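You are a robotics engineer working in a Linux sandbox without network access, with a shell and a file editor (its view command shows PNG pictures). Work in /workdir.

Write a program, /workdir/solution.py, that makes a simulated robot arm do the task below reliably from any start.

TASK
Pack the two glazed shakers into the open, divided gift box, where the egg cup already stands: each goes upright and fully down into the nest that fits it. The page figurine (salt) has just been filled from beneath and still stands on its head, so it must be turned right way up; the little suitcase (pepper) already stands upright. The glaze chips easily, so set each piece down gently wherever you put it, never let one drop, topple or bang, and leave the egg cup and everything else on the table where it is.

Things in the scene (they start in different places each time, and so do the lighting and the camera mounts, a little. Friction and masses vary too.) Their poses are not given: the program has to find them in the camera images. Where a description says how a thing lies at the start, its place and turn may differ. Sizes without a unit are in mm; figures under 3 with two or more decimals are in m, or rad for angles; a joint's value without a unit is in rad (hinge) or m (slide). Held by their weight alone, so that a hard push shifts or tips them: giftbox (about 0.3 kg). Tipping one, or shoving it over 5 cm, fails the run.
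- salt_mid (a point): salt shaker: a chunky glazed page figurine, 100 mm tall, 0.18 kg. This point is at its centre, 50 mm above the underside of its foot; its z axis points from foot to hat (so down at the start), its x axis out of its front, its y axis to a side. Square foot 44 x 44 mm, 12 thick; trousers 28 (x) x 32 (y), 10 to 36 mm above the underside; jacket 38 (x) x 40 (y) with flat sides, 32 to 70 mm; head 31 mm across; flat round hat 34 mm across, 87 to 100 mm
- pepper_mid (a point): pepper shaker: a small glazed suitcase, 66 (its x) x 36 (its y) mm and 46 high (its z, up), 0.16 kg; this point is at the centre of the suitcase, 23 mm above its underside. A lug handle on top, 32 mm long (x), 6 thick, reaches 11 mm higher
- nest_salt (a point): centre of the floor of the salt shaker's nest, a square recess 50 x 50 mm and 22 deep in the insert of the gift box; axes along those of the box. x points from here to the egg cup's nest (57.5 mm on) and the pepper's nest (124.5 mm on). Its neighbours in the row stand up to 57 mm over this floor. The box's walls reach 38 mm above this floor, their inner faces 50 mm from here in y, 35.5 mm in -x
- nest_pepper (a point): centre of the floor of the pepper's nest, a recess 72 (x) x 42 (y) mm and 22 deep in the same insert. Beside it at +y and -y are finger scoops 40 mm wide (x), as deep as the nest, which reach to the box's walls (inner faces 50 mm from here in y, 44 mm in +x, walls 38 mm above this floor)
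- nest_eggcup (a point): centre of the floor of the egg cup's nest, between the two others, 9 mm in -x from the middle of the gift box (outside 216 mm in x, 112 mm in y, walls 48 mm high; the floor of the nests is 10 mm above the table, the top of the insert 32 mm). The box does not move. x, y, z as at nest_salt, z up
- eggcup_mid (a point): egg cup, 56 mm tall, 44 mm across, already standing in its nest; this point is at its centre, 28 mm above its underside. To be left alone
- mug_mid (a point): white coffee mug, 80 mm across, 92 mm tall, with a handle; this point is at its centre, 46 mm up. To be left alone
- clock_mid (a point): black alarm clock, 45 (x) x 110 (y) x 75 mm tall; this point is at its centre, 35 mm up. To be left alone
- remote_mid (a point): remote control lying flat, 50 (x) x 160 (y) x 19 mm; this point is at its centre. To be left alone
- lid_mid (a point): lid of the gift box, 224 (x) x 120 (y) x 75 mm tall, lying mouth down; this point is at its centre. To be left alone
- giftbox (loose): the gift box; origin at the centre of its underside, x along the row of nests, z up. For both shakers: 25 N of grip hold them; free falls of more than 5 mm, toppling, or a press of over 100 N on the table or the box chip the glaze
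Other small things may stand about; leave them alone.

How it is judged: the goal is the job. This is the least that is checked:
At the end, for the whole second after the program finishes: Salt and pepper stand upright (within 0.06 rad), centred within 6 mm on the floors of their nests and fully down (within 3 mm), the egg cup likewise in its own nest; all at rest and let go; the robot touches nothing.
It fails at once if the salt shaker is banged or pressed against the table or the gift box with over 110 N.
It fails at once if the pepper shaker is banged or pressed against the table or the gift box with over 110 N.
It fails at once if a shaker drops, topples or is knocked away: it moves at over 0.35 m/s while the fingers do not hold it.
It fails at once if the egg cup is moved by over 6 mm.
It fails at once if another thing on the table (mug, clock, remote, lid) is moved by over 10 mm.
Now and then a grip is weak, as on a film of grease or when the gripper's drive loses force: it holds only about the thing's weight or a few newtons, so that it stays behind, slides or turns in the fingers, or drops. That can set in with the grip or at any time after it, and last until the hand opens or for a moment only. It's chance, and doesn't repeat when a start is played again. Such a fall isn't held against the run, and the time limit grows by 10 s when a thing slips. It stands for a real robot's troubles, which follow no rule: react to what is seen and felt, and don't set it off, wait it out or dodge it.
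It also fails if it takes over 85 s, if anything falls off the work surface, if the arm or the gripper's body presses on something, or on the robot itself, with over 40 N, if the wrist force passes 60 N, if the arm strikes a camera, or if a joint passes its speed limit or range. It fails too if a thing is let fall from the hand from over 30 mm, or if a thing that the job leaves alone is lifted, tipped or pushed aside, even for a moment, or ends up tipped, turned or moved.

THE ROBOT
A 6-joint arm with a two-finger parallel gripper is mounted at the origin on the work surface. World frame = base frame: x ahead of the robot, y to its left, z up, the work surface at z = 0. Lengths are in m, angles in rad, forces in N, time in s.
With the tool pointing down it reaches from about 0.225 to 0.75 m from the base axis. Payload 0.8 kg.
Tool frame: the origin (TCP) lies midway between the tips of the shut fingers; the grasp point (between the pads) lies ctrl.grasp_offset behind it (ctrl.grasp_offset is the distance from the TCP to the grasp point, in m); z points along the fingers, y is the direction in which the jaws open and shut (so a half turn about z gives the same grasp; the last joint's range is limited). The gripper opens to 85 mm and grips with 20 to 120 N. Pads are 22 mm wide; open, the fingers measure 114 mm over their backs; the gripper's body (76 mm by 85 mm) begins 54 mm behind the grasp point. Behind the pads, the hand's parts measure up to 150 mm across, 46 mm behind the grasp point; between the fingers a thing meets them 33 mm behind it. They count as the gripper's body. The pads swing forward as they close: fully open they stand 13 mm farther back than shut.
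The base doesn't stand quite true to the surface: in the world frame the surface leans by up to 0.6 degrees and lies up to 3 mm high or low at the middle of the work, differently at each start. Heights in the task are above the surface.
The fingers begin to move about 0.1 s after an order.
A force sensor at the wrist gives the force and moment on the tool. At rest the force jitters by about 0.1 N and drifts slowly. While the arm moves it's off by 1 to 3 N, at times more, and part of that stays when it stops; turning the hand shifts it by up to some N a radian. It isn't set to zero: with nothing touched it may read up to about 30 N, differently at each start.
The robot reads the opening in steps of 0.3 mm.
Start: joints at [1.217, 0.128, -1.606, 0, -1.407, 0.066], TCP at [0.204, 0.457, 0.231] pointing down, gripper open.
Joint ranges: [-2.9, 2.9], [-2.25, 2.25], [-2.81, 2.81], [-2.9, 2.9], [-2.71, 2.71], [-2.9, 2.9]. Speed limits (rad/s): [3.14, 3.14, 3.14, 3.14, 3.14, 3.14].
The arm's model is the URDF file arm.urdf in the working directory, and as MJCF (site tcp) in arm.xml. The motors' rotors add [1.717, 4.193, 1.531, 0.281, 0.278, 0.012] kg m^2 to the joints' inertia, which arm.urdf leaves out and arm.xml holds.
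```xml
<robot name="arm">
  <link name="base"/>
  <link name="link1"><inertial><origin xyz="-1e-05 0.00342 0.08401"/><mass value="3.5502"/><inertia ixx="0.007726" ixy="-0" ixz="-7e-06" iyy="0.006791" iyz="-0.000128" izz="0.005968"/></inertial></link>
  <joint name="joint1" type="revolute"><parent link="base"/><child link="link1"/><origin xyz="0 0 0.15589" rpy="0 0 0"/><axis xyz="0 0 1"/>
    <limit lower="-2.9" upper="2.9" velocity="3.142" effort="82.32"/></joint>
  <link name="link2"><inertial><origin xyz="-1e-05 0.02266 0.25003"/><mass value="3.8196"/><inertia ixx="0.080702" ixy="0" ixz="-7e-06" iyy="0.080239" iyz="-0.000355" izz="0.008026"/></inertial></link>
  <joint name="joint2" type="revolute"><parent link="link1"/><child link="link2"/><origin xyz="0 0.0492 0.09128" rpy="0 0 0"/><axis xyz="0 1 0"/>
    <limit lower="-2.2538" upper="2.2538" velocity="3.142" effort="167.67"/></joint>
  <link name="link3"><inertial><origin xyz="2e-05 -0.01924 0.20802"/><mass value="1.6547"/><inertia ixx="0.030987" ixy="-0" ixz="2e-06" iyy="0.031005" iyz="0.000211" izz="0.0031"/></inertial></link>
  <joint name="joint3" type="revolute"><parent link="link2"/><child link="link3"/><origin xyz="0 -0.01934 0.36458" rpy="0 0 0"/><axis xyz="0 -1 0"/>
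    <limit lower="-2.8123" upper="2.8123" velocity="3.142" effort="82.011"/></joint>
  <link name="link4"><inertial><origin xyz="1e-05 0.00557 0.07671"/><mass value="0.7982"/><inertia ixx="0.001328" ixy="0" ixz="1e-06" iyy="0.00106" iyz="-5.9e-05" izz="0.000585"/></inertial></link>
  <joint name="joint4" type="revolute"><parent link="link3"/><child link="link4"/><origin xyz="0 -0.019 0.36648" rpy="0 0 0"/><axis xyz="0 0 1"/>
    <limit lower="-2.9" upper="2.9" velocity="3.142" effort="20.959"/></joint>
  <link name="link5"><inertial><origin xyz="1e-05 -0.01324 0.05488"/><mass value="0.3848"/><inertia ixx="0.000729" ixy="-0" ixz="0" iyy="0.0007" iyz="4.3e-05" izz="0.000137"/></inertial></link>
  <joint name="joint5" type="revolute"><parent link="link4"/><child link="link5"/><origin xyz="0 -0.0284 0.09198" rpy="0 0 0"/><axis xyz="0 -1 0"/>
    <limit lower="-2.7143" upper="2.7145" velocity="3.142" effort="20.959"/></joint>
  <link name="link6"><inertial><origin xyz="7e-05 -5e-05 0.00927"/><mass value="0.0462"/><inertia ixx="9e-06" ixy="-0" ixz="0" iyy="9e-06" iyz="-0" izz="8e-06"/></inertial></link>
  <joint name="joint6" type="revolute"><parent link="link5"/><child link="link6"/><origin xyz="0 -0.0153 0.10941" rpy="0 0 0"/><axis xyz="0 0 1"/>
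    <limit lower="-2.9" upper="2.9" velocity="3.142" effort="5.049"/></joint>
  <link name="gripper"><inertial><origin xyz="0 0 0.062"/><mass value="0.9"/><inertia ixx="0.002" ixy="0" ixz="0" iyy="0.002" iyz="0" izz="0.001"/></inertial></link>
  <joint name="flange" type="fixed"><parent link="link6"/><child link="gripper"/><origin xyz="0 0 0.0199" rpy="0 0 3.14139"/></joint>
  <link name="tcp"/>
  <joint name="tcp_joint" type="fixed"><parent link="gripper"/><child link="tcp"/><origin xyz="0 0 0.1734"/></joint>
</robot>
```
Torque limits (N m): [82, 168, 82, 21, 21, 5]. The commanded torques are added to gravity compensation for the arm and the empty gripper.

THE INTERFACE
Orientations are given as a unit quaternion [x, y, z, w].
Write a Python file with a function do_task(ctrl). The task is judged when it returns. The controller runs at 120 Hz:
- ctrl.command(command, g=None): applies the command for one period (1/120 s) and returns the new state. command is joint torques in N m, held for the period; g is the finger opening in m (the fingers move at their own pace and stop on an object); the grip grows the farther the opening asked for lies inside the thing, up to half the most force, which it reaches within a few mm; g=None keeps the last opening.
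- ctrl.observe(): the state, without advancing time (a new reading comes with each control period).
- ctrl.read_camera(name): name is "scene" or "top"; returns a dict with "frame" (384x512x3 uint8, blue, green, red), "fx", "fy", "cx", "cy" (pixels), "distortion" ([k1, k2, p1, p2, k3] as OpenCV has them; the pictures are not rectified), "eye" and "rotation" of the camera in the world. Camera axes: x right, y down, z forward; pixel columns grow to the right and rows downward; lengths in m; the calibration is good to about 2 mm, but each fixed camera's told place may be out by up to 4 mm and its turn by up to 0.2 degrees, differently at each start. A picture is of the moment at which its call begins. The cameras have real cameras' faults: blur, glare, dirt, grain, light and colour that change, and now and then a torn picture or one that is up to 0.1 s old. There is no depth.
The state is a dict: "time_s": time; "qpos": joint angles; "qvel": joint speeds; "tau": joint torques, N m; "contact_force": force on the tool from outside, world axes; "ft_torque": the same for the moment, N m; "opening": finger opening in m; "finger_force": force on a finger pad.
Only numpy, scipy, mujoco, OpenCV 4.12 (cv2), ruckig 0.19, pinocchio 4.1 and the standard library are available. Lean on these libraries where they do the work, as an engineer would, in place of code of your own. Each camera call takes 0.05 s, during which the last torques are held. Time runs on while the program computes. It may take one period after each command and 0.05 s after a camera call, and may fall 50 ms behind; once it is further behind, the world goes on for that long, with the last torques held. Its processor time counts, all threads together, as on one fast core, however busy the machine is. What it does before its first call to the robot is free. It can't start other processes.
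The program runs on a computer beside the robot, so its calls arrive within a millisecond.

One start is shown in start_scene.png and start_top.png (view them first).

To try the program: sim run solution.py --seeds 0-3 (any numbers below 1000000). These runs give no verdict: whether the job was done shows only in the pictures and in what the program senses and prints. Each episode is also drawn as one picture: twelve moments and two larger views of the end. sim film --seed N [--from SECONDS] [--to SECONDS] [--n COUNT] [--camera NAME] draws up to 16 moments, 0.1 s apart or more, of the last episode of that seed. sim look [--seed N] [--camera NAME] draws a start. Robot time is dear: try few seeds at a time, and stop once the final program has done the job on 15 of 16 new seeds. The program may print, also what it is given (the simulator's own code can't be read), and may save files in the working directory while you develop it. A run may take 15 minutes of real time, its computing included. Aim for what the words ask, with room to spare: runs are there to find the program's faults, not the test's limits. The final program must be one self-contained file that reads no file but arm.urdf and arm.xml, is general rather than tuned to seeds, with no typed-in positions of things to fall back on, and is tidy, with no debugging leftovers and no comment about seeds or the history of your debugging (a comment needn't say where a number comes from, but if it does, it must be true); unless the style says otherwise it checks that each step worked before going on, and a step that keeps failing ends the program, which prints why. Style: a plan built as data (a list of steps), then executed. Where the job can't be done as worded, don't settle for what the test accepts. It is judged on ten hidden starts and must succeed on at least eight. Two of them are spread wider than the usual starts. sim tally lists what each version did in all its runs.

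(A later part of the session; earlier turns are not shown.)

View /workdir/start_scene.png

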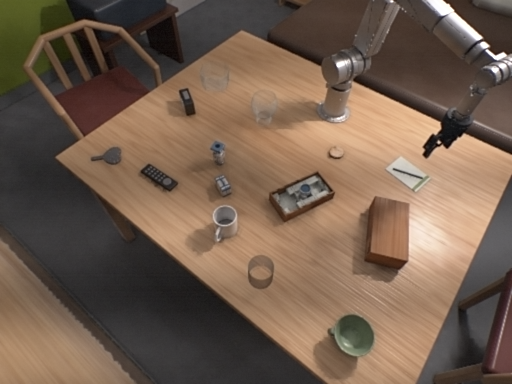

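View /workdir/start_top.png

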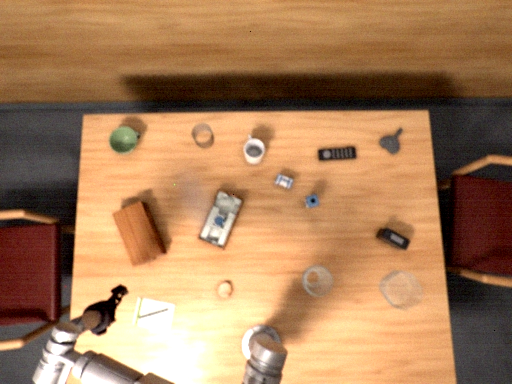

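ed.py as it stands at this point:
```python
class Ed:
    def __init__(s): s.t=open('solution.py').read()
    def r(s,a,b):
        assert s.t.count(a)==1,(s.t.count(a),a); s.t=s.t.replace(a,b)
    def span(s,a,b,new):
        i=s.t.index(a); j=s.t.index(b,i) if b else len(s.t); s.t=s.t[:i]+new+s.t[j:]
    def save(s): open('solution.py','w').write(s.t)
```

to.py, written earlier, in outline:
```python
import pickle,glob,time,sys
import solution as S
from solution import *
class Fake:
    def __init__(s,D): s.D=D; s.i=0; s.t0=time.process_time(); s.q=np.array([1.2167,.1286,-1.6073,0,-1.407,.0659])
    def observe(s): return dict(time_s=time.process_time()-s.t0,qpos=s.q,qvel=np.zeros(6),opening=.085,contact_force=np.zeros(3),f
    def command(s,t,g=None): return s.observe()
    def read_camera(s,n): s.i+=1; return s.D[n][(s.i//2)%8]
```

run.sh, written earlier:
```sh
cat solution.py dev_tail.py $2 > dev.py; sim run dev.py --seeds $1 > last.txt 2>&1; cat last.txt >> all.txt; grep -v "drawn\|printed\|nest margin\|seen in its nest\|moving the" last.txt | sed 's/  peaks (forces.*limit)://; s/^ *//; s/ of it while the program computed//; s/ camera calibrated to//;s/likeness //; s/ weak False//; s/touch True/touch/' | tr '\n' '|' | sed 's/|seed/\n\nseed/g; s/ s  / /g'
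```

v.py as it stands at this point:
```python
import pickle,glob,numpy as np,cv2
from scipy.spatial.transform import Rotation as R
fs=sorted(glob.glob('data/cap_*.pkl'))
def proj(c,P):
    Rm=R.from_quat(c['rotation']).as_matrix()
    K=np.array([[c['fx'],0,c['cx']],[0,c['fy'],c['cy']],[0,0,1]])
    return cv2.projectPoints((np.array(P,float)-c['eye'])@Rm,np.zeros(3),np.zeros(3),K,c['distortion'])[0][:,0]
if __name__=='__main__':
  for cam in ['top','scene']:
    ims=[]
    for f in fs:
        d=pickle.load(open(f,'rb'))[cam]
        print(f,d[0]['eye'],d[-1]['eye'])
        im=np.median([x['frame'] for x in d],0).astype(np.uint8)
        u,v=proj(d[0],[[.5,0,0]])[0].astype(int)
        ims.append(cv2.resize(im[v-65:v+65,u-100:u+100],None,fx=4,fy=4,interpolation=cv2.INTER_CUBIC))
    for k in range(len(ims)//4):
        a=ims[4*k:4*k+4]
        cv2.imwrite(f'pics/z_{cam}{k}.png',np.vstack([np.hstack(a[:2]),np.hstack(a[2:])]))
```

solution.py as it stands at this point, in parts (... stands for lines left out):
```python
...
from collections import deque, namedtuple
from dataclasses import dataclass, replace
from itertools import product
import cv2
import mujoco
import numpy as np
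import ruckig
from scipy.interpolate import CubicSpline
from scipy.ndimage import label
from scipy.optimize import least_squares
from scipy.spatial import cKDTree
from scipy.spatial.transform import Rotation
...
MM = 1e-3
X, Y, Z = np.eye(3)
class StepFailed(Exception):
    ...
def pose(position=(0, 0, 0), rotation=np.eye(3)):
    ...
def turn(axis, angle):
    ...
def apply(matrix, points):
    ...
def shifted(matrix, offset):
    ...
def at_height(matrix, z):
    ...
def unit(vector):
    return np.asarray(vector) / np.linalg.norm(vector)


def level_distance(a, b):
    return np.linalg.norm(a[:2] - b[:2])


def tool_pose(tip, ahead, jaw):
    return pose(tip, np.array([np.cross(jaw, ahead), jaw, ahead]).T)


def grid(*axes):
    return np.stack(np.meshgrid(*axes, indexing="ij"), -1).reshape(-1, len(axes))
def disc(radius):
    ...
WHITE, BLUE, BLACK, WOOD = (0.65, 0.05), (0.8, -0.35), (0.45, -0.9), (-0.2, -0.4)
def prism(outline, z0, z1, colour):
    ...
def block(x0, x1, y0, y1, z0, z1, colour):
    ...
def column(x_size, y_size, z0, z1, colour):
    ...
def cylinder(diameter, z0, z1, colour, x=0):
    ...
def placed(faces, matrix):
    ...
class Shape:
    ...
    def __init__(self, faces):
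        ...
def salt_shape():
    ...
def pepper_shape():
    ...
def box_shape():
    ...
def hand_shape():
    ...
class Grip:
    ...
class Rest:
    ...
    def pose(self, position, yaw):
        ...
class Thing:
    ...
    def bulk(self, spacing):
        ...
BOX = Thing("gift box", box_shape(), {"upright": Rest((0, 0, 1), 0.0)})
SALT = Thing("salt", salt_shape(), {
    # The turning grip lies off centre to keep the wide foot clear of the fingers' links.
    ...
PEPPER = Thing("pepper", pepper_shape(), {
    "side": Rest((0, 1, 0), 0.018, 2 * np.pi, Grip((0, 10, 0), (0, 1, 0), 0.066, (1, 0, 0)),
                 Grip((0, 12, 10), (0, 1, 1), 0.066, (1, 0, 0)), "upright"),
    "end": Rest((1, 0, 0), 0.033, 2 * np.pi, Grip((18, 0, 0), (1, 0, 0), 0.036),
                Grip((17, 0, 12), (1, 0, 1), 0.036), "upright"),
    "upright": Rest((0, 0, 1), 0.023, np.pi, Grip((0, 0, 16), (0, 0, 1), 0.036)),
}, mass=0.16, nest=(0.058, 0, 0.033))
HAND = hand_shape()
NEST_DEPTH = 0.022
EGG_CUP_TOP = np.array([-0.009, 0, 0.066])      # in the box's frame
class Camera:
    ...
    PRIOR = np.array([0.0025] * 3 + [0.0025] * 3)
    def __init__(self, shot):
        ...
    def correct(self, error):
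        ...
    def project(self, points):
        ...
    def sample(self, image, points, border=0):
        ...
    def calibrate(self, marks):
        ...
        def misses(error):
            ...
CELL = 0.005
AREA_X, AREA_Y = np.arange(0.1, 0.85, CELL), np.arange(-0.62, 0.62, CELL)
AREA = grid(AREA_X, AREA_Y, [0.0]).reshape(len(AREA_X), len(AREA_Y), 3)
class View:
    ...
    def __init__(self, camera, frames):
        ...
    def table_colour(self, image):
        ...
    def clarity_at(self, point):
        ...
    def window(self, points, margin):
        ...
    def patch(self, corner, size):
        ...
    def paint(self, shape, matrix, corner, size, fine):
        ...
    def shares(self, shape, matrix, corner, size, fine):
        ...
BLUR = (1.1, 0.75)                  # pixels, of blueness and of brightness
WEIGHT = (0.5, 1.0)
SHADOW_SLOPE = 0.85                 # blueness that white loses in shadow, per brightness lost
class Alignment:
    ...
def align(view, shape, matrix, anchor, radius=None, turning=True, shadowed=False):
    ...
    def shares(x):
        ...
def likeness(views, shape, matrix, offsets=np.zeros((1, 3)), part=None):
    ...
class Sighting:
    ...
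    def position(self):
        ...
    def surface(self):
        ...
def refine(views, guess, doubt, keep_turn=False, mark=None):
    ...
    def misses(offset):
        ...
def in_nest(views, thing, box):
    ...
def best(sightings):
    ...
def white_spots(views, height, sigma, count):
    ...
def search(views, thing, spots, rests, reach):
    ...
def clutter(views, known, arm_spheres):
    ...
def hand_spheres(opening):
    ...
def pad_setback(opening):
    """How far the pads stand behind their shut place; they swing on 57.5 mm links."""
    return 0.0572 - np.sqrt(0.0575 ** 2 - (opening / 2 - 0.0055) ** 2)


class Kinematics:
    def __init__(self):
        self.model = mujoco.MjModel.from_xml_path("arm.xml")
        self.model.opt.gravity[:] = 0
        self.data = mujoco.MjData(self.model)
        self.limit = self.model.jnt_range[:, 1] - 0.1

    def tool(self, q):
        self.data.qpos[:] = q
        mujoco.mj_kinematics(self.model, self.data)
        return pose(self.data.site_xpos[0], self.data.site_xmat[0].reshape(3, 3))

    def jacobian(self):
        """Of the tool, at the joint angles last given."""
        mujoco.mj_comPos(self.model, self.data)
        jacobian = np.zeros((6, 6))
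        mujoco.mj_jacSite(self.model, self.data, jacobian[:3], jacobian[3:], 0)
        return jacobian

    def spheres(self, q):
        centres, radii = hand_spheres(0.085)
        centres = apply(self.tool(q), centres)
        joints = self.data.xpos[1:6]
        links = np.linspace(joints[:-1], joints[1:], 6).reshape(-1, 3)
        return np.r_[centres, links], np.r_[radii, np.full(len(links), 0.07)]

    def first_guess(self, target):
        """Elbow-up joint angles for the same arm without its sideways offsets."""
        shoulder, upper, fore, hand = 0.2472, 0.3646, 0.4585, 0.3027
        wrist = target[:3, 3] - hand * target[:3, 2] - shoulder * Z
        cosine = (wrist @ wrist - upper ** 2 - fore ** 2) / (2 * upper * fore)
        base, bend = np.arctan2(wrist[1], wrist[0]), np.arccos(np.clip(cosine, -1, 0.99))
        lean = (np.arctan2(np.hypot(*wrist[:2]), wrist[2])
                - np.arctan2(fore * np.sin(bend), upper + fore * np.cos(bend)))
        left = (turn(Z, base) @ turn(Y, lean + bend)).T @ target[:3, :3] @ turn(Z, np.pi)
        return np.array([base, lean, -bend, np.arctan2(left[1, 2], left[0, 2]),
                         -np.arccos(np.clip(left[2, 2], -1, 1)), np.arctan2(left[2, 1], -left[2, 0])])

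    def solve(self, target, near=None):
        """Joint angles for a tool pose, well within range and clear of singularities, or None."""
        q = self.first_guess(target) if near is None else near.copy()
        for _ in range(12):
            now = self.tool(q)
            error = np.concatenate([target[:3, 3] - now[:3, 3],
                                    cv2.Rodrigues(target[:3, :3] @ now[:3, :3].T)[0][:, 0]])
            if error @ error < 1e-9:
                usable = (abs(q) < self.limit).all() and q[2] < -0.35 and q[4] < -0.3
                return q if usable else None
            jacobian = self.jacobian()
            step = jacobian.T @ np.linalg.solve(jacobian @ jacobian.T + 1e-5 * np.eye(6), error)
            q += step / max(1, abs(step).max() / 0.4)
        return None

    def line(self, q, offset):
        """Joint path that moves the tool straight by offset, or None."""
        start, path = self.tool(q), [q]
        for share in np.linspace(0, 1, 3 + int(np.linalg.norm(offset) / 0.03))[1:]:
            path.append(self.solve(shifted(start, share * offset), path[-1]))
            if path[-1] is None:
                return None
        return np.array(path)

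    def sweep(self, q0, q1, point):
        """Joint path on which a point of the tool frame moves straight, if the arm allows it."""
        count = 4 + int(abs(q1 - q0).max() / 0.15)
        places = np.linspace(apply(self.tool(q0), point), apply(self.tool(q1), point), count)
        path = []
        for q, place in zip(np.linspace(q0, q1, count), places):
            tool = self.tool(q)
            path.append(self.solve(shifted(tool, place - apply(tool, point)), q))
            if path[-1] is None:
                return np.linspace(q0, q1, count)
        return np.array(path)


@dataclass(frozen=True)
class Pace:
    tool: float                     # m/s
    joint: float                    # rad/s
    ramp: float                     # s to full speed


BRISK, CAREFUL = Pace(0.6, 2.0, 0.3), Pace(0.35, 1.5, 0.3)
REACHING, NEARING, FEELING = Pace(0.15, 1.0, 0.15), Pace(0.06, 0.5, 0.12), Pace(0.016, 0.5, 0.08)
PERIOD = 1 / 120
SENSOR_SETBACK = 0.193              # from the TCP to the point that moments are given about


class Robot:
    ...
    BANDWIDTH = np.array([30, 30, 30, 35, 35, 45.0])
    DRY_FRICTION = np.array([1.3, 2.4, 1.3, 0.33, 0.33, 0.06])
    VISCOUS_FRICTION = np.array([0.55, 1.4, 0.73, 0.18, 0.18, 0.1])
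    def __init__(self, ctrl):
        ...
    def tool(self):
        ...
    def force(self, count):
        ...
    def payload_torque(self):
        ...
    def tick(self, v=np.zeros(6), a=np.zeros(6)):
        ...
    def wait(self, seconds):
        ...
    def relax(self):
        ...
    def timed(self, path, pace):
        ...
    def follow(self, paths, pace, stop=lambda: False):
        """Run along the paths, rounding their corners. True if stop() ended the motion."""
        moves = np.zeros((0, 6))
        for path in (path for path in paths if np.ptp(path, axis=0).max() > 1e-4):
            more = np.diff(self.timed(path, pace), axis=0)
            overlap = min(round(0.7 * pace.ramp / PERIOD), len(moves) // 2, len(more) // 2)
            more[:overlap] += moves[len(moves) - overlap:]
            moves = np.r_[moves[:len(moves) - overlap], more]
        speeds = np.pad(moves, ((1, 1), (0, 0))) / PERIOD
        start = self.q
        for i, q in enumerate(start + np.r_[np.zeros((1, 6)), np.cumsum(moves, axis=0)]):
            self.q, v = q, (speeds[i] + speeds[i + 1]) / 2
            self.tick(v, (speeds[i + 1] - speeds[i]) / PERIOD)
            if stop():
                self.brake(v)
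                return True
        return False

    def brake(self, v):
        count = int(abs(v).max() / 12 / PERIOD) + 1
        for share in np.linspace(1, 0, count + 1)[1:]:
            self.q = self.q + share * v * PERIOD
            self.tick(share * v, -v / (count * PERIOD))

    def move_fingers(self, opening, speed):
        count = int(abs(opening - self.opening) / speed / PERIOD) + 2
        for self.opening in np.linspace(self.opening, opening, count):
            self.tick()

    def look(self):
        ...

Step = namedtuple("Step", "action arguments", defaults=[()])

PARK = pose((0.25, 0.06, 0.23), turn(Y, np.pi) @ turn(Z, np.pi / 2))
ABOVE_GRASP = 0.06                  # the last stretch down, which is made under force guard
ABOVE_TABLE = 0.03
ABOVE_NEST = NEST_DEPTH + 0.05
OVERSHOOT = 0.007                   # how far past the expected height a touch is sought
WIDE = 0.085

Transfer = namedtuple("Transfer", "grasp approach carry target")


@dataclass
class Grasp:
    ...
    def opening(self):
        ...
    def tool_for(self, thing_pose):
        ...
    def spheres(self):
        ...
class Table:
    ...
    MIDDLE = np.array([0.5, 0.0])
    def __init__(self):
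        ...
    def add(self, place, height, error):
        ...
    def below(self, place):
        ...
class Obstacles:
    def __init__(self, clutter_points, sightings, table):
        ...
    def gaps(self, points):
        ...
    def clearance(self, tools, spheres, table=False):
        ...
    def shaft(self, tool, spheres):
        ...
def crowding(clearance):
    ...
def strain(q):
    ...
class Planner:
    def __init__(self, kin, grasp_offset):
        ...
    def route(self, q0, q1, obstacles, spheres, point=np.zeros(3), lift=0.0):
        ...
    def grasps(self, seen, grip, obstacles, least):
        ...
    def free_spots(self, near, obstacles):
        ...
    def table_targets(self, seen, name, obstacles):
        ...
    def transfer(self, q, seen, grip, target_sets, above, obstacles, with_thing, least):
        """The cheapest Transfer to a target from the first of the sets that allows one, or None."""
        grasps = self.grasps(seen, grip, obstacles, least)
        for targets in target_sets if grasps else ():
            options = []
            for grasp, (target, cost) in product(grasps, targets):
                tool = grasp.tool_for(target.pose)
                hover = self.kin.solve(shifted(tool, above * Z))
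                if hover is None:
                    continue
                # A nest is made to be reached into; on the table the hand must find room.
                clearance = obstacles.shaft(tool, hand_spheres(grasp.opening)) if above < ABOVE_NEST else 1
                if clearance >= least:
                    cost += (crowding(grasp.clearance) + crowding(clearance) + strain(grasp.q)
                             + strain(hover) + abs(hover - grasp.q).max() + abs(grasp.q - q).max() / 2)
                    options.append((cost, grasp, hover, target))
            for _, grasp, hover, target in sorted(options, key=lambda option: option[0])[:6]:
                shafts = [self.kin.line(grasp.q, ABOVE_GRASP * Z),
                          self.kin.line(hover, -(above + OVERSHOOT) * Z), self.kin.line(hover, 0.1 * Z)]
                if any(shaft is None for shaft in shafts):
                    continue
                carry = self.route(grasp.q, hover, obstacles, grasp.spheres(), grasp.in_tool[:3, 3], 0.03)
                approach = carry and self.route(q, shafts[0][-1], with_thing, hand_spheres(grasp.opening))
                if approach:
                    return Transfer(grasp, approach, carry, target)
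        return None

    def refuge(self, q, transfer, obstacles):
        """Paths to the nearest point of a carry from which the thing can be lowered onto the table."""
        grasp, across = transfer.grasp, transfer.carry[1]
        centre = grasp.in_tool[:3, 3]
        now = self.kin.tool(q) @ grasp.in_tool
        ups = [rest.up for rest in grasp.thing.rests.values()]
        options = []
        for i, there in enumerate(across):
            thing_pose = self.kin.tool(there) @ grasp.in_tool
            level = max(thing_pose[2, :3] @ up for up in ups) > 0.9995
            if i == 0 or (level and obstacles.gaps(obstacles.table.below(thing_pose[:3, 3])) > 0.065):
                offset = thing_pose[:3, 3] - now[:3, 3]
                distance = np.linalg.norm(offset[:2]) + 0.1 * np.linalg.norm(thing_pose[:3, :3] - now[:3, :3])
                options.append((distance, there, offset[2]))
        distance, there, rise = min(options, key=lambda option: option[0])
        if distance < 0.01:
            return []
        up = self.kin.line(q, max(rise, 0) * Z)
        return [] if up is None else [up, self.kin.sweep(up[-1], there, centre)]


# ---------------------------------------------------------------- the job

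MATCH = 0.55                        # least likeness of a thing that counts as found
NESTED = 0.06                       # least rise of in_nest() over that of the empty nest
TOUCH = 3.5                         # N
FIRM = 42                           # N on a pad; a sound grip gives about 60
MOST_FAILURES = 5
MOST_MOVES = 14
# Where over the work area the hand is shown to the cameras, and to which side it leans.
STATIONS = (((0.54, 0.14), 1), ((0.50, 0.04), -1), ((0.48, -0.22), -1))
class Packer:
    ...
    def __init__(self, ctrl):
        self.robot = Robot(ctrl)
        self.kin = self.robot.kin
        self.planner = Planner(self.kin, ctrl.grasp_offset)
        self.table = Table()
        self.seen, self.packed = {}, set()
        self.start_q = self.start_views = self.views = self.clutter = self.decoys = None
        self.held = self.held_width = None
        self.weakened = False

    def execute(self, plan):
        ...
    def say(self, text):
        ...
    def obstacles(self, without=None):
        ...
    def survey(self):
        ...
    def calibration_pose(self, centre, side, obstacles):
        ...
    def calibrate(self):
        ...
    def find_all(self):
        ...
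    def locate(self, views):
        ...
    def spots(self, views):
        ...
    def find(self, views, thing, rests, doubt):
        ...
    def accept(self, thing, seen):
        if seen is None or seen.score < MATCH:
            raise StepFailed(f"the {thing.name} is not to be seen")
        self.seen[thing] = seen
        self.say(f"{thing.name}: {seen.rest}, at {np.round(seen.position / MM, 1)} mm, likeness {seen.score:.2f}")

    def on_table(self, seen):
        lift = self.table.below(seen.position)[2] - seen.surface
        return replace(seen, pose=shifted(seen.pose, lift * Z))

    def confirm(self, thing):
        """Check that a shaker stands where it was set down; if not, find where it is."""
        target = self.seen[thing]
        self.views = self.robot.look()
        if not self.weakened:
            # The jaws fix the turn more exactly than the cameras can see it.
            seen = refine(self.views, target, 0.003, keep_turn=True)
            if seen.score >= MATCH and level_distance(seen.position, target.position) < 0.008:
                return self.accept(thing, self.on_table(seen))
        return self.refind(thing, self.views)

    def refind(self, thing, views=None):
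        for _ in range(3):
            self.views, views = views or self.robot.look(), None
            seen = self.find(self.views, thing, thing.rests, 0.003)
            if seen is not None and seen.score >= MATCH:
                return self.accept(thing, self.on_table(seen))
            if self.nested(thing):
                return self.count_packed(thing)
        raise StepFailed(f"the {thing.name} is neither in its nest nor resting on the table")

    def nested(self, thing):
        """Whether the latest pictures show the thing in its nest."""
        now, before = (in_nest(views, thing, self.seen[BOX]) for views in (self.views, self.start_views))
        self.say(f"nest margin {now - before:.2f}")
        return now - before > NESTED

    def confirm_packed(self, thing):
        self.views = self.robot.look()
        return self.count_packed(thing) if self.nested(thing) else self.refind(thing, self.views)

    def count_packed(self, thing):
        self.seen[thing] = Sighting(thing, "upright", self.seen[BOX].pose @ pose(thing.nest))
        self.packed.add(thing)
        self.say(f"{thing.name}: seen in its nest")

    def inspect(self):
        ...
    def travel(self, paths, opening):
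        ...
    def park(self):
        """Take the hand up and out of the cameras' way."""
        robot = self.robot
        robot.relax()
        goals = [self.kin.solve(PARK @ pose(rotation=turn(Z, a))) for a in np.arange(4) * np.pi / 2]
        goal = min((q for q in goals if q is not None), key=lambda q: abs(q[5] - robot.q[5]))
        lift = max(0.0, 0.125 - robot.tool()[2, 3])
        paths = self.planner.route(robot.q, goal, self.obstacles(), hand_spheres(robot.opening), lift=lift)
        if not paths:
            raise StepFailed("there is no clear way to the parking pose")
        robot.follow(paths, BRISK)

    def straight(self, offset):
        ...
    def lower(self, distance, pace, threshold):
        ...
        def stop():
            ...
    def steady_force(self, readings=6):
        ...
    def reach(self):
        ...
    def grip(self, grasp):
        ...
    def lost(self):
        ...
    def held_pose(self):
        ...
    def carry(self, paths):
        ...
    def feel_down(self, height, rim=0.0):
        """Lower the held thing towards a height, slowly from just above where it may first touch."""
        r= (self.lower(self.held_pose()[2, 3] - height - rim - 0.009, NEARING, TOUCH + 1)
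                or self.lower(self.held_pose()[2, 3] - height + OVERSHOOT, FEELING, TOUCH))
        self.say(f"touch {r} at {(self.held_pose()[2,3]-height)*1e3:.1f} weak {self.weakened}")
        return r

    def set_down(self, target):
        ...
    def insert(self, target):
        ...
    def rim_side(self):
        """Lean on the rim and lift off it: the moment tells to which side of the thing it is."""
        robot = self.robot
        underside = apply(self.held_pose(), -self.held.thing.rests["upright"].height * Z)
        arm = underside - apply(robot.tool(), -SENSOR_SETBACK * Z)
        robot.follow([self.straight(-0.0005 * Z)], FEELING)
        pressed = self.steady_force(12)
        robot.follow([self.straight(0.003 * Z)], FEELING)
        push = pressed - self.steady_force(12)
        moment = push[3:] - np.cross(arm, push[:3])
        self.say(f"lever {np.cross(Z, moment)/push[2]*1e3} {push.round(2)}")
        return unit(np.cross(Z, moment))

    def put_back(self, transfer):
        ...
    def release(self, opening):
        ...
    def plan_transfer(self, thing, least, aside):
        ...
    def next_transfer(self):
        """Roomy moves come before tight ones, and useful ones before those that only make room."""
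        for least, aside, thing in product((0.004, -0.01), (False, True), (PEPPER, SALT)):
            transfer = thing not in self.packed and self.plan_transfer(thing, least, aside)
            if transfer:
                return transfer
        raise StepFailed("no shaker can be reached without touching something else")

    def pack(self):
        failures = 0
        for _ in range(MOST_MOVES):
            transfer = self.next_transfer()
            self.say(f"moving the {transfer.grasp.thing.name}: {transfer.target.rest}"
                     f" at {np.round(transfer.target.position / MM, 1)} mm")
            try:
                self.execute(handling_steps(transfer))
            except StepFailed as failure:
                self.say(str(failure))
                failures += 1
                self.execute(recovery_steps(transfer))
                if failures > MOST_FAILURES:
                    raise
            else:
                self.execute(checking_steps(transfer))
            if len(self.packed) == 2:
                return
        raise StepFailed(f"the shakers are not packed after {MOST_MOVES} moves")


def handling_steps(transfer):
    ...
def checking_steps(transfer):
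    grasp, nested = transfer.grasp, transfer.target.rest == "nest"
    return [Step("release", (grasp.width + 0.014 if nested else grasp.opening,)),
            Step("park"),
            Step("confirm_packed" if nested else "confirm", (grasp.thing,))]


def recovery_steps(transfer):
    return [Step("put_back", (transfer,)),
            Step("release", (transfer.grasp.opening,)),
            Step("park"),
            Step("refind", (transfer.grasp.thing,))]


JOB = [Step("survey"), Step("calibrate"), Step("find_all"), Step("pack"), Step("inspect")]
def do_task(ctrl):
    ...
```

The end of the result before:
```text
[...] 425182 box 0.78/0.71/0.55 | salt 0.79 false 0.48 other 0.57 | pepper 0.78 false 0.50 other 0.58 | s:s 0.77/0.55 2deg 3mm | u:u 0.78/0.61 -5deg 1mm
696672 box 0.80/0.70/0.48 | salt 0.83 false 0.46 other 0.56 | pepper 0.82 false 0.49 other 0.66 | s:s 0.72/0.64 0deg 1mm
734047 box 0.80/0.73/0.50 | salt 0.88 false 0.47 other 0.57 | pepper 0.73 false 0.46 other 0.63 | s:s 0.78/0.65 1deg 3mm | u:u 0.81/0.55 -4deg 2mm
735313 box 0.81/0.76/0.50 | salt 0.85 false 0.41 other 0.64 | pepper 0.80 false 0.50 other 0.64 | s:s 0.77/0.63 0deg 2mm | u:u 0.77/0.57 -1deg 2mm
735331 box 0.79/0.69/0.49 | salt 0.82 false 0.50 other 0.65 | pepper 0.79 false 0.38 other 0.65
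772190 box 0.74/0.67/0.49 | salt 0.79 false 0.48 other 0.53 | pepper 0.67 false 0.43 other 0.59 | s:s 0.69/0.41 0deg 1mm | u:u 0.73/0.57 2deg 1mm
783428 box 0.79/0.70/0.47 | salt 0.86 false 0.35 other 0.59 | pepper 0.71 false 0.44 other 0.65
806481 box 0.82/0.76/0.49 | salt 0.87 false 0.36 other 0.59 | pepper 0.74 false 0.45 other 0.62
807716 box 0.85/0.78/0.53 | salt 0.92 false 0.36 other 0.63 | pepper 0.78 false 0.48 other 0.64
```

```bash
cd /workdir; python - <<'E'
from ed import Ed
e=Ed()
e.span("        speeds = np.pad(moves","    def move_fingers",'''        if not len(moves):
            return False
        angles = self.q + np.r_[np.zeros((1, 6)), np.cumsum(moves, axis=0)]
        end = len(moves) * PERIOD
        motion = CubicSpline(np.linspace(0, end, len(angles)), angles, bc_type="clamped")
        time, rate, slowing = 0.0, 1.0, 0.0
        while time < end and rate > 0:
            self.q, v = motion(time), motion(time, 1)
            self.tick(rate * v, rate ** 2 * motion(time, 2) - slowing * v)
            if not slowing and stop():
                slowing = min(pace.braking / (abs(v).max() + 1e-6), 0.5 / PERIOD)
            rate -= slowing * PERIOD
            time += rate * PERIOD
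        self.q = motion(min(time, end))
        return slowing > 0

''')
e.r("    ramp: float                     # s to full speed\n","    ramp: float                     # s to full speed\n    braking: float = 12.0           # rad/s^2, when stopped early\n")
e.r("Pace(0.35, 1.5, 0.3)","Pace(0.35, 1.5, 0.3, 4.0)")
e.span("    def confirm(self","    def nested(",'''    def confirm(self, thing):
        """Check how a shaker lies after the hand has let go of it, wherever it may have got to."""
        expected = self.seen[thing]
        for _ in range(3):
            self.views = self.robot.look()
            if expected.rest == "nest" and self.nested(thing):
                return self.count_packed(thing)
            seen = self.find(self.views, thing, thing.rests, 0.003)
            if expected.rest != "nest":
                # If it is where it was left, the jaws gave it its turn more exactly than cameras see.
                left = refine(self.views, expected, 0.003, keep_turn=True)
                if level_distance(left.position, expected.position) < 0.01:
                    seen = seen if seen and seen.score > left.score + 0.04 else left
            if seen and seen.score >= MATCH:
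                return self.accept(thing, self.on_table(seen))
            if self.nested(thing):
                return self.count_packed(thing)
        raise StepFailed(f"the {thing.name} is neither in its nest nor resting on the table")

''')
e.span("    def confirm_packed","    def count_packed","")
e.r('Step("confirm_packed" if nested else "confirm", (grasp.thing,))','Step("confirm", (grasp.thing,))')
e.r('Step("refind", ','Step("confirm", ')
e.span("        ups = [rest.up","        if distance < 0.01",'''        options = []
        for (i, there), rest in product(enumerate(across), grasp.thing.rests.values()):
            then = self.kin.tool(there) @ grasp.in_tool
            room = obstacles.gaps(obstacles.table.below(then[:3, 3]))
            if then[2, :3] @ unit(rest.up) > 0.9995 and (i == 0 or room > 0.065):
                distance = level_distance(then[:3, 3], now[:3, 3]) + 0.1 * np.linalg.norm((then - now)[:3, :3])
                # A low rest is the safer one for a thing that may have turned in the fingers.
                options.append((distance + 3 * rest.height, distance, there, then[2, 3] - now[2, 3]))
        _, distance, there, rise = min(options, key=lambda option: option[0])
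''')
e.r("MATCH = 0.55 ","MATCH = 0.56 ")
e.r('''np.round(seen.position / MM, 1)} mm''','''millimetres(seen.position)}''')
e.r('''{np.round(transfer.target.position / MM, 1)} mm''','''{millimetres(transfer.target.position)}''')
e.r("def tool_pose(",'''def millimetres(position):
    return "({:.0f}, {:.0f}, {:.0f}) mm".format(*position / MM)


def tool_pose(''')
e.save()
E
bash run.sh 10-15
```

```text
seed 10: ran (52.44 s, 2.85 s)|{'wrist_N': 9.51, 'joint_speed': 0.64}|5.5 top 0.17 px|5.5 scene 0.17 px|6.0 gift box: upright, at (485, 93, 1) mm, 0.78|6.3 salt: head, at (546, -216, 51) mm, 0.83|6.9 pepper: upright, at (642, -170, 22) mm, 0.82|9.8 grip 35.1 60.1|9.9 the grip on the pepper gave way|10.5 touch False at -7.0 weak True|13.5 pepper: upright, at (642, -169, 23) mm, 0.82|16.1 grip 35.1 59.3|20.8 touch at 1.7|26.0 grip 39.0 60.2|29.2 touch at 1.2|32.3 salt: side, at (549, -214, 21) mm, 0.73|35.1 grip 39.0 60.4|38.3 touch at 2.0|41.5 salt: upright, at (550, -216, 51) mm, 0.76|44.1 grip 38.6 59.5|49.0 touch at 3.0|51.0 both shakers are packed|data/run_222084772.pkl

seed 11: ran (68.43 s, 4.77 s)|{'wrist_N': 10.64, 'joint_speed': 0.64}|5.4 top 0.86 px|5.4 scene 0.07 px|6.0 gift box: upright, at (506, 280, -1) mm, 0.77|6.4 salt: head, at (384, -372, 49) mm, 0.82|6.9 pepper: upright, at (591, -293, 25) mm, 0.79|9.8 grip 35.1 59.1|14.0 touch at 22.3|14.0 the pepper met the rim|14.7 lever [-50.42366303 641.65197215  -0.        ] [-0.37 -0.46 -0.02 -0.11  0.08  0.02]|15.4 touch at 22.6|15.4 the pepper met the rim|16.1 lever [ 9.41158371 14.43406663 -0.        ] [-1.36 -0.7   6.73 -0.05  0.22  0.01]|18.1 touch at 0.8|23.4 grip 37.0 60.0|26.7 touch at -0.5|30.0 salt: side, at (385, -347, 20) mm, 0.75|33.2 grip 37.0 60.3|36.5 touch at -1.0|40.0 salt: upright, at (386, -347, 49) mm, 0.77|43.2 grip 36.7 60.0|43.2 the grip on the salt gave way|43.9 touch False at -7.0 weak True|47.6 salt: upright, at (385, -346, 49) mm, 0.78|50.6 grip 36.7 60.0|50.7 the grip on the salt gave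 way|51.1 touch at 0.3 weak True|54.5 salt: upright, at (385, -345, 49) mm, 0.76|57.5 grip 36.7 59.0|62.1 touch at 20.4|62.1 the salt met the rim|62.8 lever [17.43013296 14.32221515 -0.        ] [-1.33 -0.94  6.95 -0.13  0.2   0.02]|64.8 touch at -1.2|67.0 both shakers are packed|data/run_222118103.pkl

seed 12: ran (48.27 s, 3.15 s)|{'wrist_N': 10.65, 'joint_speed': 0.62}|5.1 top 0.12 px|5.1 scene 0.09 px|6.0 gift box: upright, at (443, 283, -3) mm, 0.79|6.4 salt: head, at (517, -306, 54) mm, 0.85|7.0 pepper: upright, at (651, -155, 25) mm, 0.71|9.4 grip 35.1 59.2|14.6 touch at 1.3|20.0 grip 37.0 60.0|23.2 touch at 2.7|26.7 salt: side, at (522, -271, 24) mm, 0.77|29.8 grip 37.0 60.1|32.8 touch at 1.7|36.1 salt: upright, at (522, -273, 54) mm, 0.80|38.9 grip 36.7 59.2|44.7 touch at 2.7|46.9 both shakers are packed|data/run_222063609.pkl

seed 13: ran (47.32 s, 2.38 s)|{'wrist_N': 10.16, 'joint_speed': 0.64}|5.3 top 0.24 px|5.3 scene 0.07 px|5.8 gift box: upright, at (539, 154, -1) mm, 0.83|6.0 salt: head, at (533, -291, 50) mm, 0.92|6.4 pepper: upright, at (654, -105, 22) mm, 0.78|9.4 grip 35.1 59.3|14.1 touch at 0.9|19.6 grip 37.0 60.1|23.1 touch at 2.2|26.5 salt: side, at (535, -289, 21) mm, 0.76|29.3 grip 37.0 60.4|32.6 touch at 0.7|36.0 salt: upright, at (535, -289, 51) mm, 0.82|38.7 grip 36.7 59.3|43.8 touch at 3.5|45.9 both shakers are packed|data/run_222065687.pkl

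seed 14: ran (48.92 s, 2.96 s)|{'wrist_N': 10.3, 'joint_speed': 0.62}|5.5 top 0.15 px|5.5 scene 0.11 px|6.2 gift box: upright, at (487, 246, -2) mm, 0.82|6.6 salt: head, at (523, -379, 49) mm, 0.87|7.1 pepper: upright, at (576, -104, 21) mm, 0.74|9.6 grip 35.1 58.7|14.7 touch at -1.2|20.1 grip 39.0 60.2|23.4 touch at 2.8|27.0 salt: side, at (536, -364, 21) mm, 0.75|29.9 grip 39.0 60.5|33.0 touch at 3.8|36.4 salt: upright, at (535, -366, 52) mm, 0.78|39.8 grip 36.7 59.4|45.4 touch at 0.9|47.5 both shakers are packed|data/run_222172561.pkl

seed 15: ran (53.41 s, 2.35 s)|{'wrist_N': 10.44, 'joint_speed': 0.62}|5.5 top 0.16 px|5.5 scene 0.06 px|6.0 gift box: upright, at (442, 271, -3) mm, 0.86|6.2 salt: head, at (459, -302, 44) mm, 0.91|6.5 pepper: upright, at (524, -95, 17) mm, 0.78|8.9 grip 35.1 58.9|13.8 touch at 0.1|19.1 grip 39.3 46.5|19.1 the grip on the salt gave way|19.7 touch False at -7.0 weak True|22.6 salt: head, at (459, -302, 44) mm, 0.92|25.4 grip 39.0 60.3|29.0 touch at 0.4|32.1 salt: side, at (460, -303, 15) mm, 0.76|35.0 grip 39.0 60.4|38.3 touch at 2.5|41.5 salt: upright, at (460, -304, 45) mm, 0.80|44.3 grip 38.6 59.3|49.8 touch at 3.6|52.0 both shakers are packed|data/run_222203697.pkl|6 run|
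```

```bash
cd /workdir; python - <<'E'
from ed import Ed
e=Ed()
e.span("        r= (self.lower(",'        self.say(f"touch','''        if self.lower(self.held_pose()[2, 3] - height - rim - 0.009, NEARING, TOUCH + 1):
            # At that speed the sensor may mislead, so back off and feel again.
            self.robot.follow([self.straight(0.002 * Z)], NEARING)
        r = self.lower(self.held_pose()[2, 3] - height + OVERSHOOT, FEELING, TOUCH)
''')
e.span("        robot.follow([self.straight(-0.0005 * Z)]","        moment =",'''        robot.follow([self.straight(0.001 * Z)], FEELING)
        free = self.steady_force(12)
        robot.follow([self.straight(-0.004 * Z)], FEELING, lambda: robot.force(2)[2] - free[2] > TOUCH + 1)
        push = self.steady_force(12) - free
        robot.follow([self.straight(0.003 * Z)], FEELING)
''')
e.r('"""Lean on the rim and lift off it: the moment tells to which side of the thing it is."""','"""Lean lightly on the rim, then lift off: the moment tells on which side the rim is."""')
e.save()
import pickle,numpy as np
np.set_printoptions(precision=2,suppress=True,linewidth=200)
L=pickle.load(open('data/run_222118103.pkl','rb'))['log']
for a,b in((43,44),(50.4,51.3)): print(L[(L[:,0]>a)&(L[:,0]<b)][::5,[0,13,14]].T*[[1],[1e3],[1]])
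E
cat > mc.py <<'E'
from to import *
import multiprocessing as mp
def job(i):
    rng=np.random.default_rng(i); fs=sorted(glob.glob('data/cap_*'))
    P=Packer(Fake(pickle.load(open(fs[i%len(fs)],'rb')))); P.say=lambda t:0; P.survey(); P.find_all(); out=[]
    for k in range(12):
        P.seen={}; P.packed=set(); P.robot.q=P.kin.solve(PARK)
        for th,r,lo,hi,gap in((BOX,'upright',(.36,0),(.68,.34),.005),(SALT,'head',(.3,-.48),(.72,.0),.035),(PEPPER,'upright',(.3,-.48),(.72,.0),.035)):
            ob=P.obstacles()
            while 1:
                p=rng.uniform(lo,hi); m=th.rests[r].pose(np.r_[p,th.rests[r].height],rng.uniform(-1.2,1.2) if th is BOX else rng.uniform(-3.14,3.14))
                B=apply(m,th.bulk(.02)); B[:,2]=0
                if np.hypot(*p)<.74 and ob.gaps(B).min()>gap: break
            P.seen[th]=Sighting(th,r,m)
        s0={t.name:s.position[:2].round(2).tolist() for t,s in P.seen.items()}; seq=[]; t0=time.process_time()
        try:
            while len(P.packed)<2 and len(seq)<9:
                T=P.next_transfer(); th=T.grasp.thing; seq.append(th.name[0]+T.target.rest[0]+('!' if T.grasp.clearance<.004 else ''))
                P.seen[th]=T.target
                if T.target.rest=='nest': P.packed.add(th)
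                q=P.kin.line(T.carry[-1][-1],T.grasp.tool_for(T.target.pose)[:3,3]-P.kin.tool(T.carry[-1][-1])[:3,3])[-1]
                P.robot.q=q; P.robot.opening=T.grasp.opening; P.robot.relax=lambda:0; P.robot.follow=lambda p,pc:setattr(P.robot,'q',p[-1][-1]); P.park()
        except StepFailed as e: seq.append('FAIL '+str(e)[:20])
        out.append((' '.join(seq),s0,round(time.process_time()-t0,1)))
    return out
if __name__=='__main__':
    R=sum(mp.Pool(4).map(job,range(16)),[]); from collections import Counter
    print(Counter(r[0] for r in R)); print(max(r[2] for r in R))
    for r in R:
        if 'FAIL' in r[0] or '!' in r[0]: print(r)
E
OMP_NUM_THREADS=1 python mc.py; ls -t pics | head -3
```

```bash
cd /workdir; cp $(ls -t pics/film_*_11.png | head -1) pics/g.png
```

View /workdir/pics/g.png

```text
[[43.01 43.05 43.09 43.13 43.17 43.22 43.26 43.3  43.34 43.38 43.42 43.47 43.51 43.55 43.59 43.63 43.67 43.72 43.76 43.8  43.84 43.88 43.92 43.97]
 [36.71 36.71 36.71 36.71 37.03 37.67 37.67 38.   38.   38.   38.   38.   38.   38.   38.   38.   38.   38.   38.   38.   38.   38.   38.   38.  ]
 [59.   59.   59.   59.96 48.42 10.23  7.79  7.02  6.83  6.82  6.8   6.79  6.79  6.81  6.8   6.8   6.79  6.8   6.8   6.76  6.7   6.6   6.61  6.61]]
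[[50.41 50.45 50.49 50.53 50.58 50.62 50.66 50.7  50.74 50.78 50.83 50.87 50.91 50.95 50.99 51.03 51.08 51.12 51.16 51.2  51.24 51.28]
 [36.71 36.71 36.71 36.71 36.71 36.71 36.71 37.03 37.03 37.03 37.03 37.03 37.03 37.03 37.03 37.03 37.03 37.35 37.35 37.35 37.35 36.71]
 [59.14 59.01 59.01 60.01 59.97 59.97 58.1  41.65 38.32 37.56 37.41 37.4  37.39 37.38 37.38 37.38 37.38 35.68 35.43 35.42 35.42 61.58]]
Counter({'pn ss su sn': 184, 'ss su sn pn!': 3, 'ss su sn pu pu pu pu pu pu': 2, 'pn sh ss su sn': 2, 'ss pn su sn': 1})
2.0
('ss su sn pn!', {'gift box': [0.48, 0.15], 'salt': [0.65, -0.22], 'pepper': [0.47, -0.01]}, 0.8)
('ss su sn pn!', {'gift box': [0.43, 0.26], 'salt': [0.54, -0.21], 'pepper': [0.44, -0.29]}, 0.5)
('ss su sn pn!', {'gift box': [0.43, 0.11], 'salt': [0.48, -0.33], 'pepper': [0.32, -0.45]}, 0.7)
film_42_15.png
film_42_14.png
film_42_13.png
```

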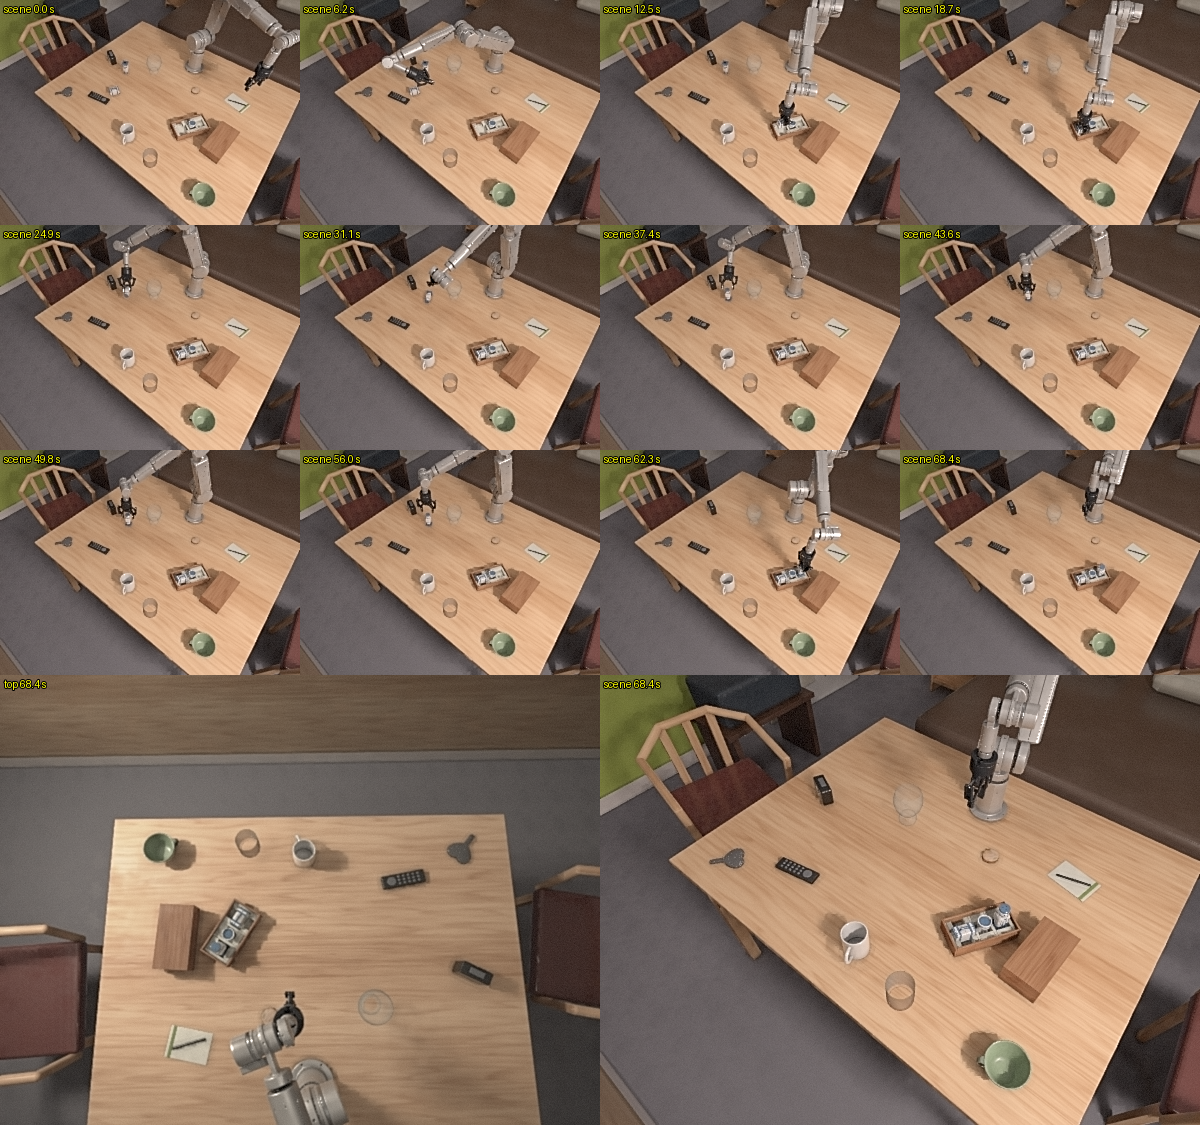

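```bash
cd /workdir; python - <<'E'
s=open('mc.py').read()
s=s.replace("        out.append(","""        if 'pu pu' in ' '.join(seq):
            ob=P.obstacles(PEPPER); nest=P.seen[BOX].pose@pose(PEPPER.nest); print(s0,nest[:3,3],np.degrees(np.arctan2(nest[1,0],nest[0,0])))
            for g in P.planner.grasps(P.seen[PEPPER],PEPPER.rests['upright'].lifting,ob,0):
              for a in (0,np.pi):
                h=P.kin.solve(shifted(g.tool_for(nest@pose(rotation=turn(Z,a))),ABOVE_NEST*Z)); print(h, h is not None and [P.kin.line(h,z*Z) is not None for z in (-.08,.05,.1,.15,.2)])
        out.append(""")
open('mc2.py','w').write(s)
E
OMP_NUM_THREADS=1 python mc2.py | head -12
```

```text
{'gift box': [0.67, 0.26], 'salt': [0.62, -0.19], 'pepper': [0.51, -0.38]} [0.715 0.301 0.033] 40.03379160787725
None False
[ 0.44   1.056 -0.564  0.    -1.521 -0.258] [True, True, False, False, False]
[ 0.44   1.056 -0.564  0.    -1.521 -0.258] [True, True, False, False, False]
None False
{'gift box': [0.66, 0.31], 'salt': [0.63, -0.16], 'pepper': [0.55, -0.28]} [0.698 0.36  0.033] 52.2881283731158
[ 0.517  1.109 -0.474  0.    -1.559  2.747] [True, False, False, False, False]
[ 0.517  1.109 -0.474  0.    -1.559 -0.395] [True, False, False, False, False]
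[ 0.517  1.109 -0.474  0.    -1.559 -0.395] [True, False, False, False, False]
[ 0.517  1.109 -0.474  0.    -1.559  2.747] [True, False, False, False, False]
Counter({'pn ss su sn': 184, 'ss su sn pn!': 3, 'ss su sn pu pu pu pu pu pu': 2, 'pn sh ss su sn': 2, 'ss pn su sn': 1})
1.6
```

```bash
cd /workdir; python - <<'E'
from ed import Ed
e=Ed()
e.r("self.kin.line(hover, 0.1 * Z)]","\n                          self.kin.line(hover, max(CLEAR_HEIGHT - tool_height, 0.01) * Z)]")
e.r("OVERSHOOT) * Z), \n","OVERSHOOT) * Z),\n")
e.r("                shafts = [","                tool_height = self.kin.tool(hover)[2, 3]\n                shafts = [")
e.r("max(0.0, 0.125 - robot","max(0.0, CLEAR_HEIGHT - robot")
e.r("OVERSHOOT = ","CLEAR_HEIGHT = 0.125                # of the fingertips, to pass over a standing shaker\nOVERSHOOT = ")
e.r("q[2] < -0.35","q[2] < -0.25")
e.r('''            transfer = thing not in self.packed and self.plan_transfer(thing, least, aside)
            if transfer:
''','''            if thing in self.packed or (aside and self.moved_aside.count(thing) == 2):
                continue
            transfer = self.plan_transfer(thing, least, aside)
            if transfer:
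                self.moved_aside += [thing] if aside else []
''')
e.r("self.seen, self.packed = {}, set()","self.seen, self.packed, self.moved_aside = {}, set(), []")
e.save()
E
cat > lay_tail.py <<'E'

_pack=Packer.pack
def pack(self):
    import random
    name='side' if self.seen[BOX].position[0]>.52 else 'end'
    up=PEPPER.rests['upright']; PEPPER.rests['upright']=replace(up,turning=PEPPER.rests[name].turning,then=name)
    T=self.plan_transfer(PEPPER,.004,False); PEPPER.rests['upright']=up
    self.execute(handling_steps(T)); self.execute(checking_steps(T)[:2])
    self.seen[PEPPER]=Sighting(PEPPER,'upright',pose((.3,.3,.023)))   # forget where it lies
    self.confirm(PEPPER); self.say(f'laid {name} {T.target.position}')
    if name=='end':
        T=self.plan_transfer(SALT,.004,True); self.execute(handling_steps(T)+checking_steps(T))
    _pack(self)
Packer.pack=pack
E
bash run.sh 13-14 lay_tail.py
```

```text
seed 13: ran (89.58 s, 6.16 s)|{'wrist_N': 9.69, 'joint_speed': 0.64}|5.4 top 0.25 px|5.4 scene 0.07 px|6.1 gift box: upright, at (539, 154, -1) mm, 0.83|6.5 salt: head, at (533, -291, 50) mm, 0.92|7.1 pepper: upright, at (654, -105, 22) mm, 0.78|9.4 grip 65.0 65.5|13.3 touch at -0.3|16.5 pepper: side, at (653, -138, 17) mm, 0.78|16.5 laid side [ 0.655     -0.14       0.0173176]|19.1 grip 65.0 65.5|19.2 the grip on the pepper gave way|19.9 touch False at -7.0 weak True|22.7 pepper: side, at (653, -139, 17) mm, 0.78|25.3 grip 65.0 65.4|28.9 touch at 2.3|32.1 pepper: upright, at (655, -140, 23) mm, 0.81|35.4 grip 35.7 25.4|35.4 the grip on the pepper is weak|38.6 pepper: upright, at (654, -140, 23) mm, 0.78|41.2 grip 35.1 59.3|43.0 the grip on the pepper gave way|46.0 touch at 4.5 weak True|49.1 pepper: upright, at (629, -21, 23) mm, 0.78|51.6 grip 35.1 59.2|56.0 touch at 1.2|61.5 grip 37.0 60.1|65.0 touch at 1.7|68.4 salt: side, at (535, -289, 21) mm, 0.77|71.2 grip 37.0 60.4|74.6 touch at 0.7|78.2 salt: upright, at (535, -288, 51) mm, 0.83|81.0 grip 36.7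 59.3|86.1 touch at 3.5|88.2 both shakers are packed|data/run_222572267.pkl

seed 14: ran (87.49 s, 4.91 s)|{'wrist_N': 10.15, 'joint_speed': 0.62}|5.4 top 0.17 px|5.4 scene 0.13 px|6.0 gift box: upright, at (487, 246, -1) mm, 0.82|6.2 salt: head, at (523, -379, 49) mm, 0.87|6.7 pepper: upright, at (576, -104, 22) mm, 0.74|9.1 grip 35.4 59.8|12.4 touch at 1.7|15.4 pepper: end, at (580, -108, 33) mm, 0.71|15.4 laid end [ 0.58       -0.11        0.03193381]|18.3 grip 42.8 60.2|20.2 touch at -0.1|23.4 salt: head, at (535, -365, 50) mm, 0.88|26.2 grip 35.4 59.9|29.4 touch at 1.5|32.6 pepper: upright, at (580, -110, 23) mm, 0.73|35.1 grip 35.1 59.1|40.4 touch at -0.9|45.8 grip 39.0 60.2|45.8 the grip on the salt gave way|46.0 touch at -0.3 weak True|48.9 salt: head, at (535, -365, 50) mm, 0.89|51.8 grip 39.0 60.2|55.1 touch at 2.4|58.9 salt: side, at (535, -364, 21) mm, 0.75|61.7 grip 39.0 60.5|64.9 touch at 3.2|68.3 salt: upright, at (534, -366, 51) mm, 0.79|71.7 grip 36.7 59.5|71.9 the grip on the salt gave way|72.6 touch at 18.2 weak True|75.4 salt: upright, at (534, -367, 51) mm, 0.79|78.3 grip 36.7 59.4|84.0 touch at -0.0|86.1 both shakers are packed|data/run_222570001.pkl|2 run|
```

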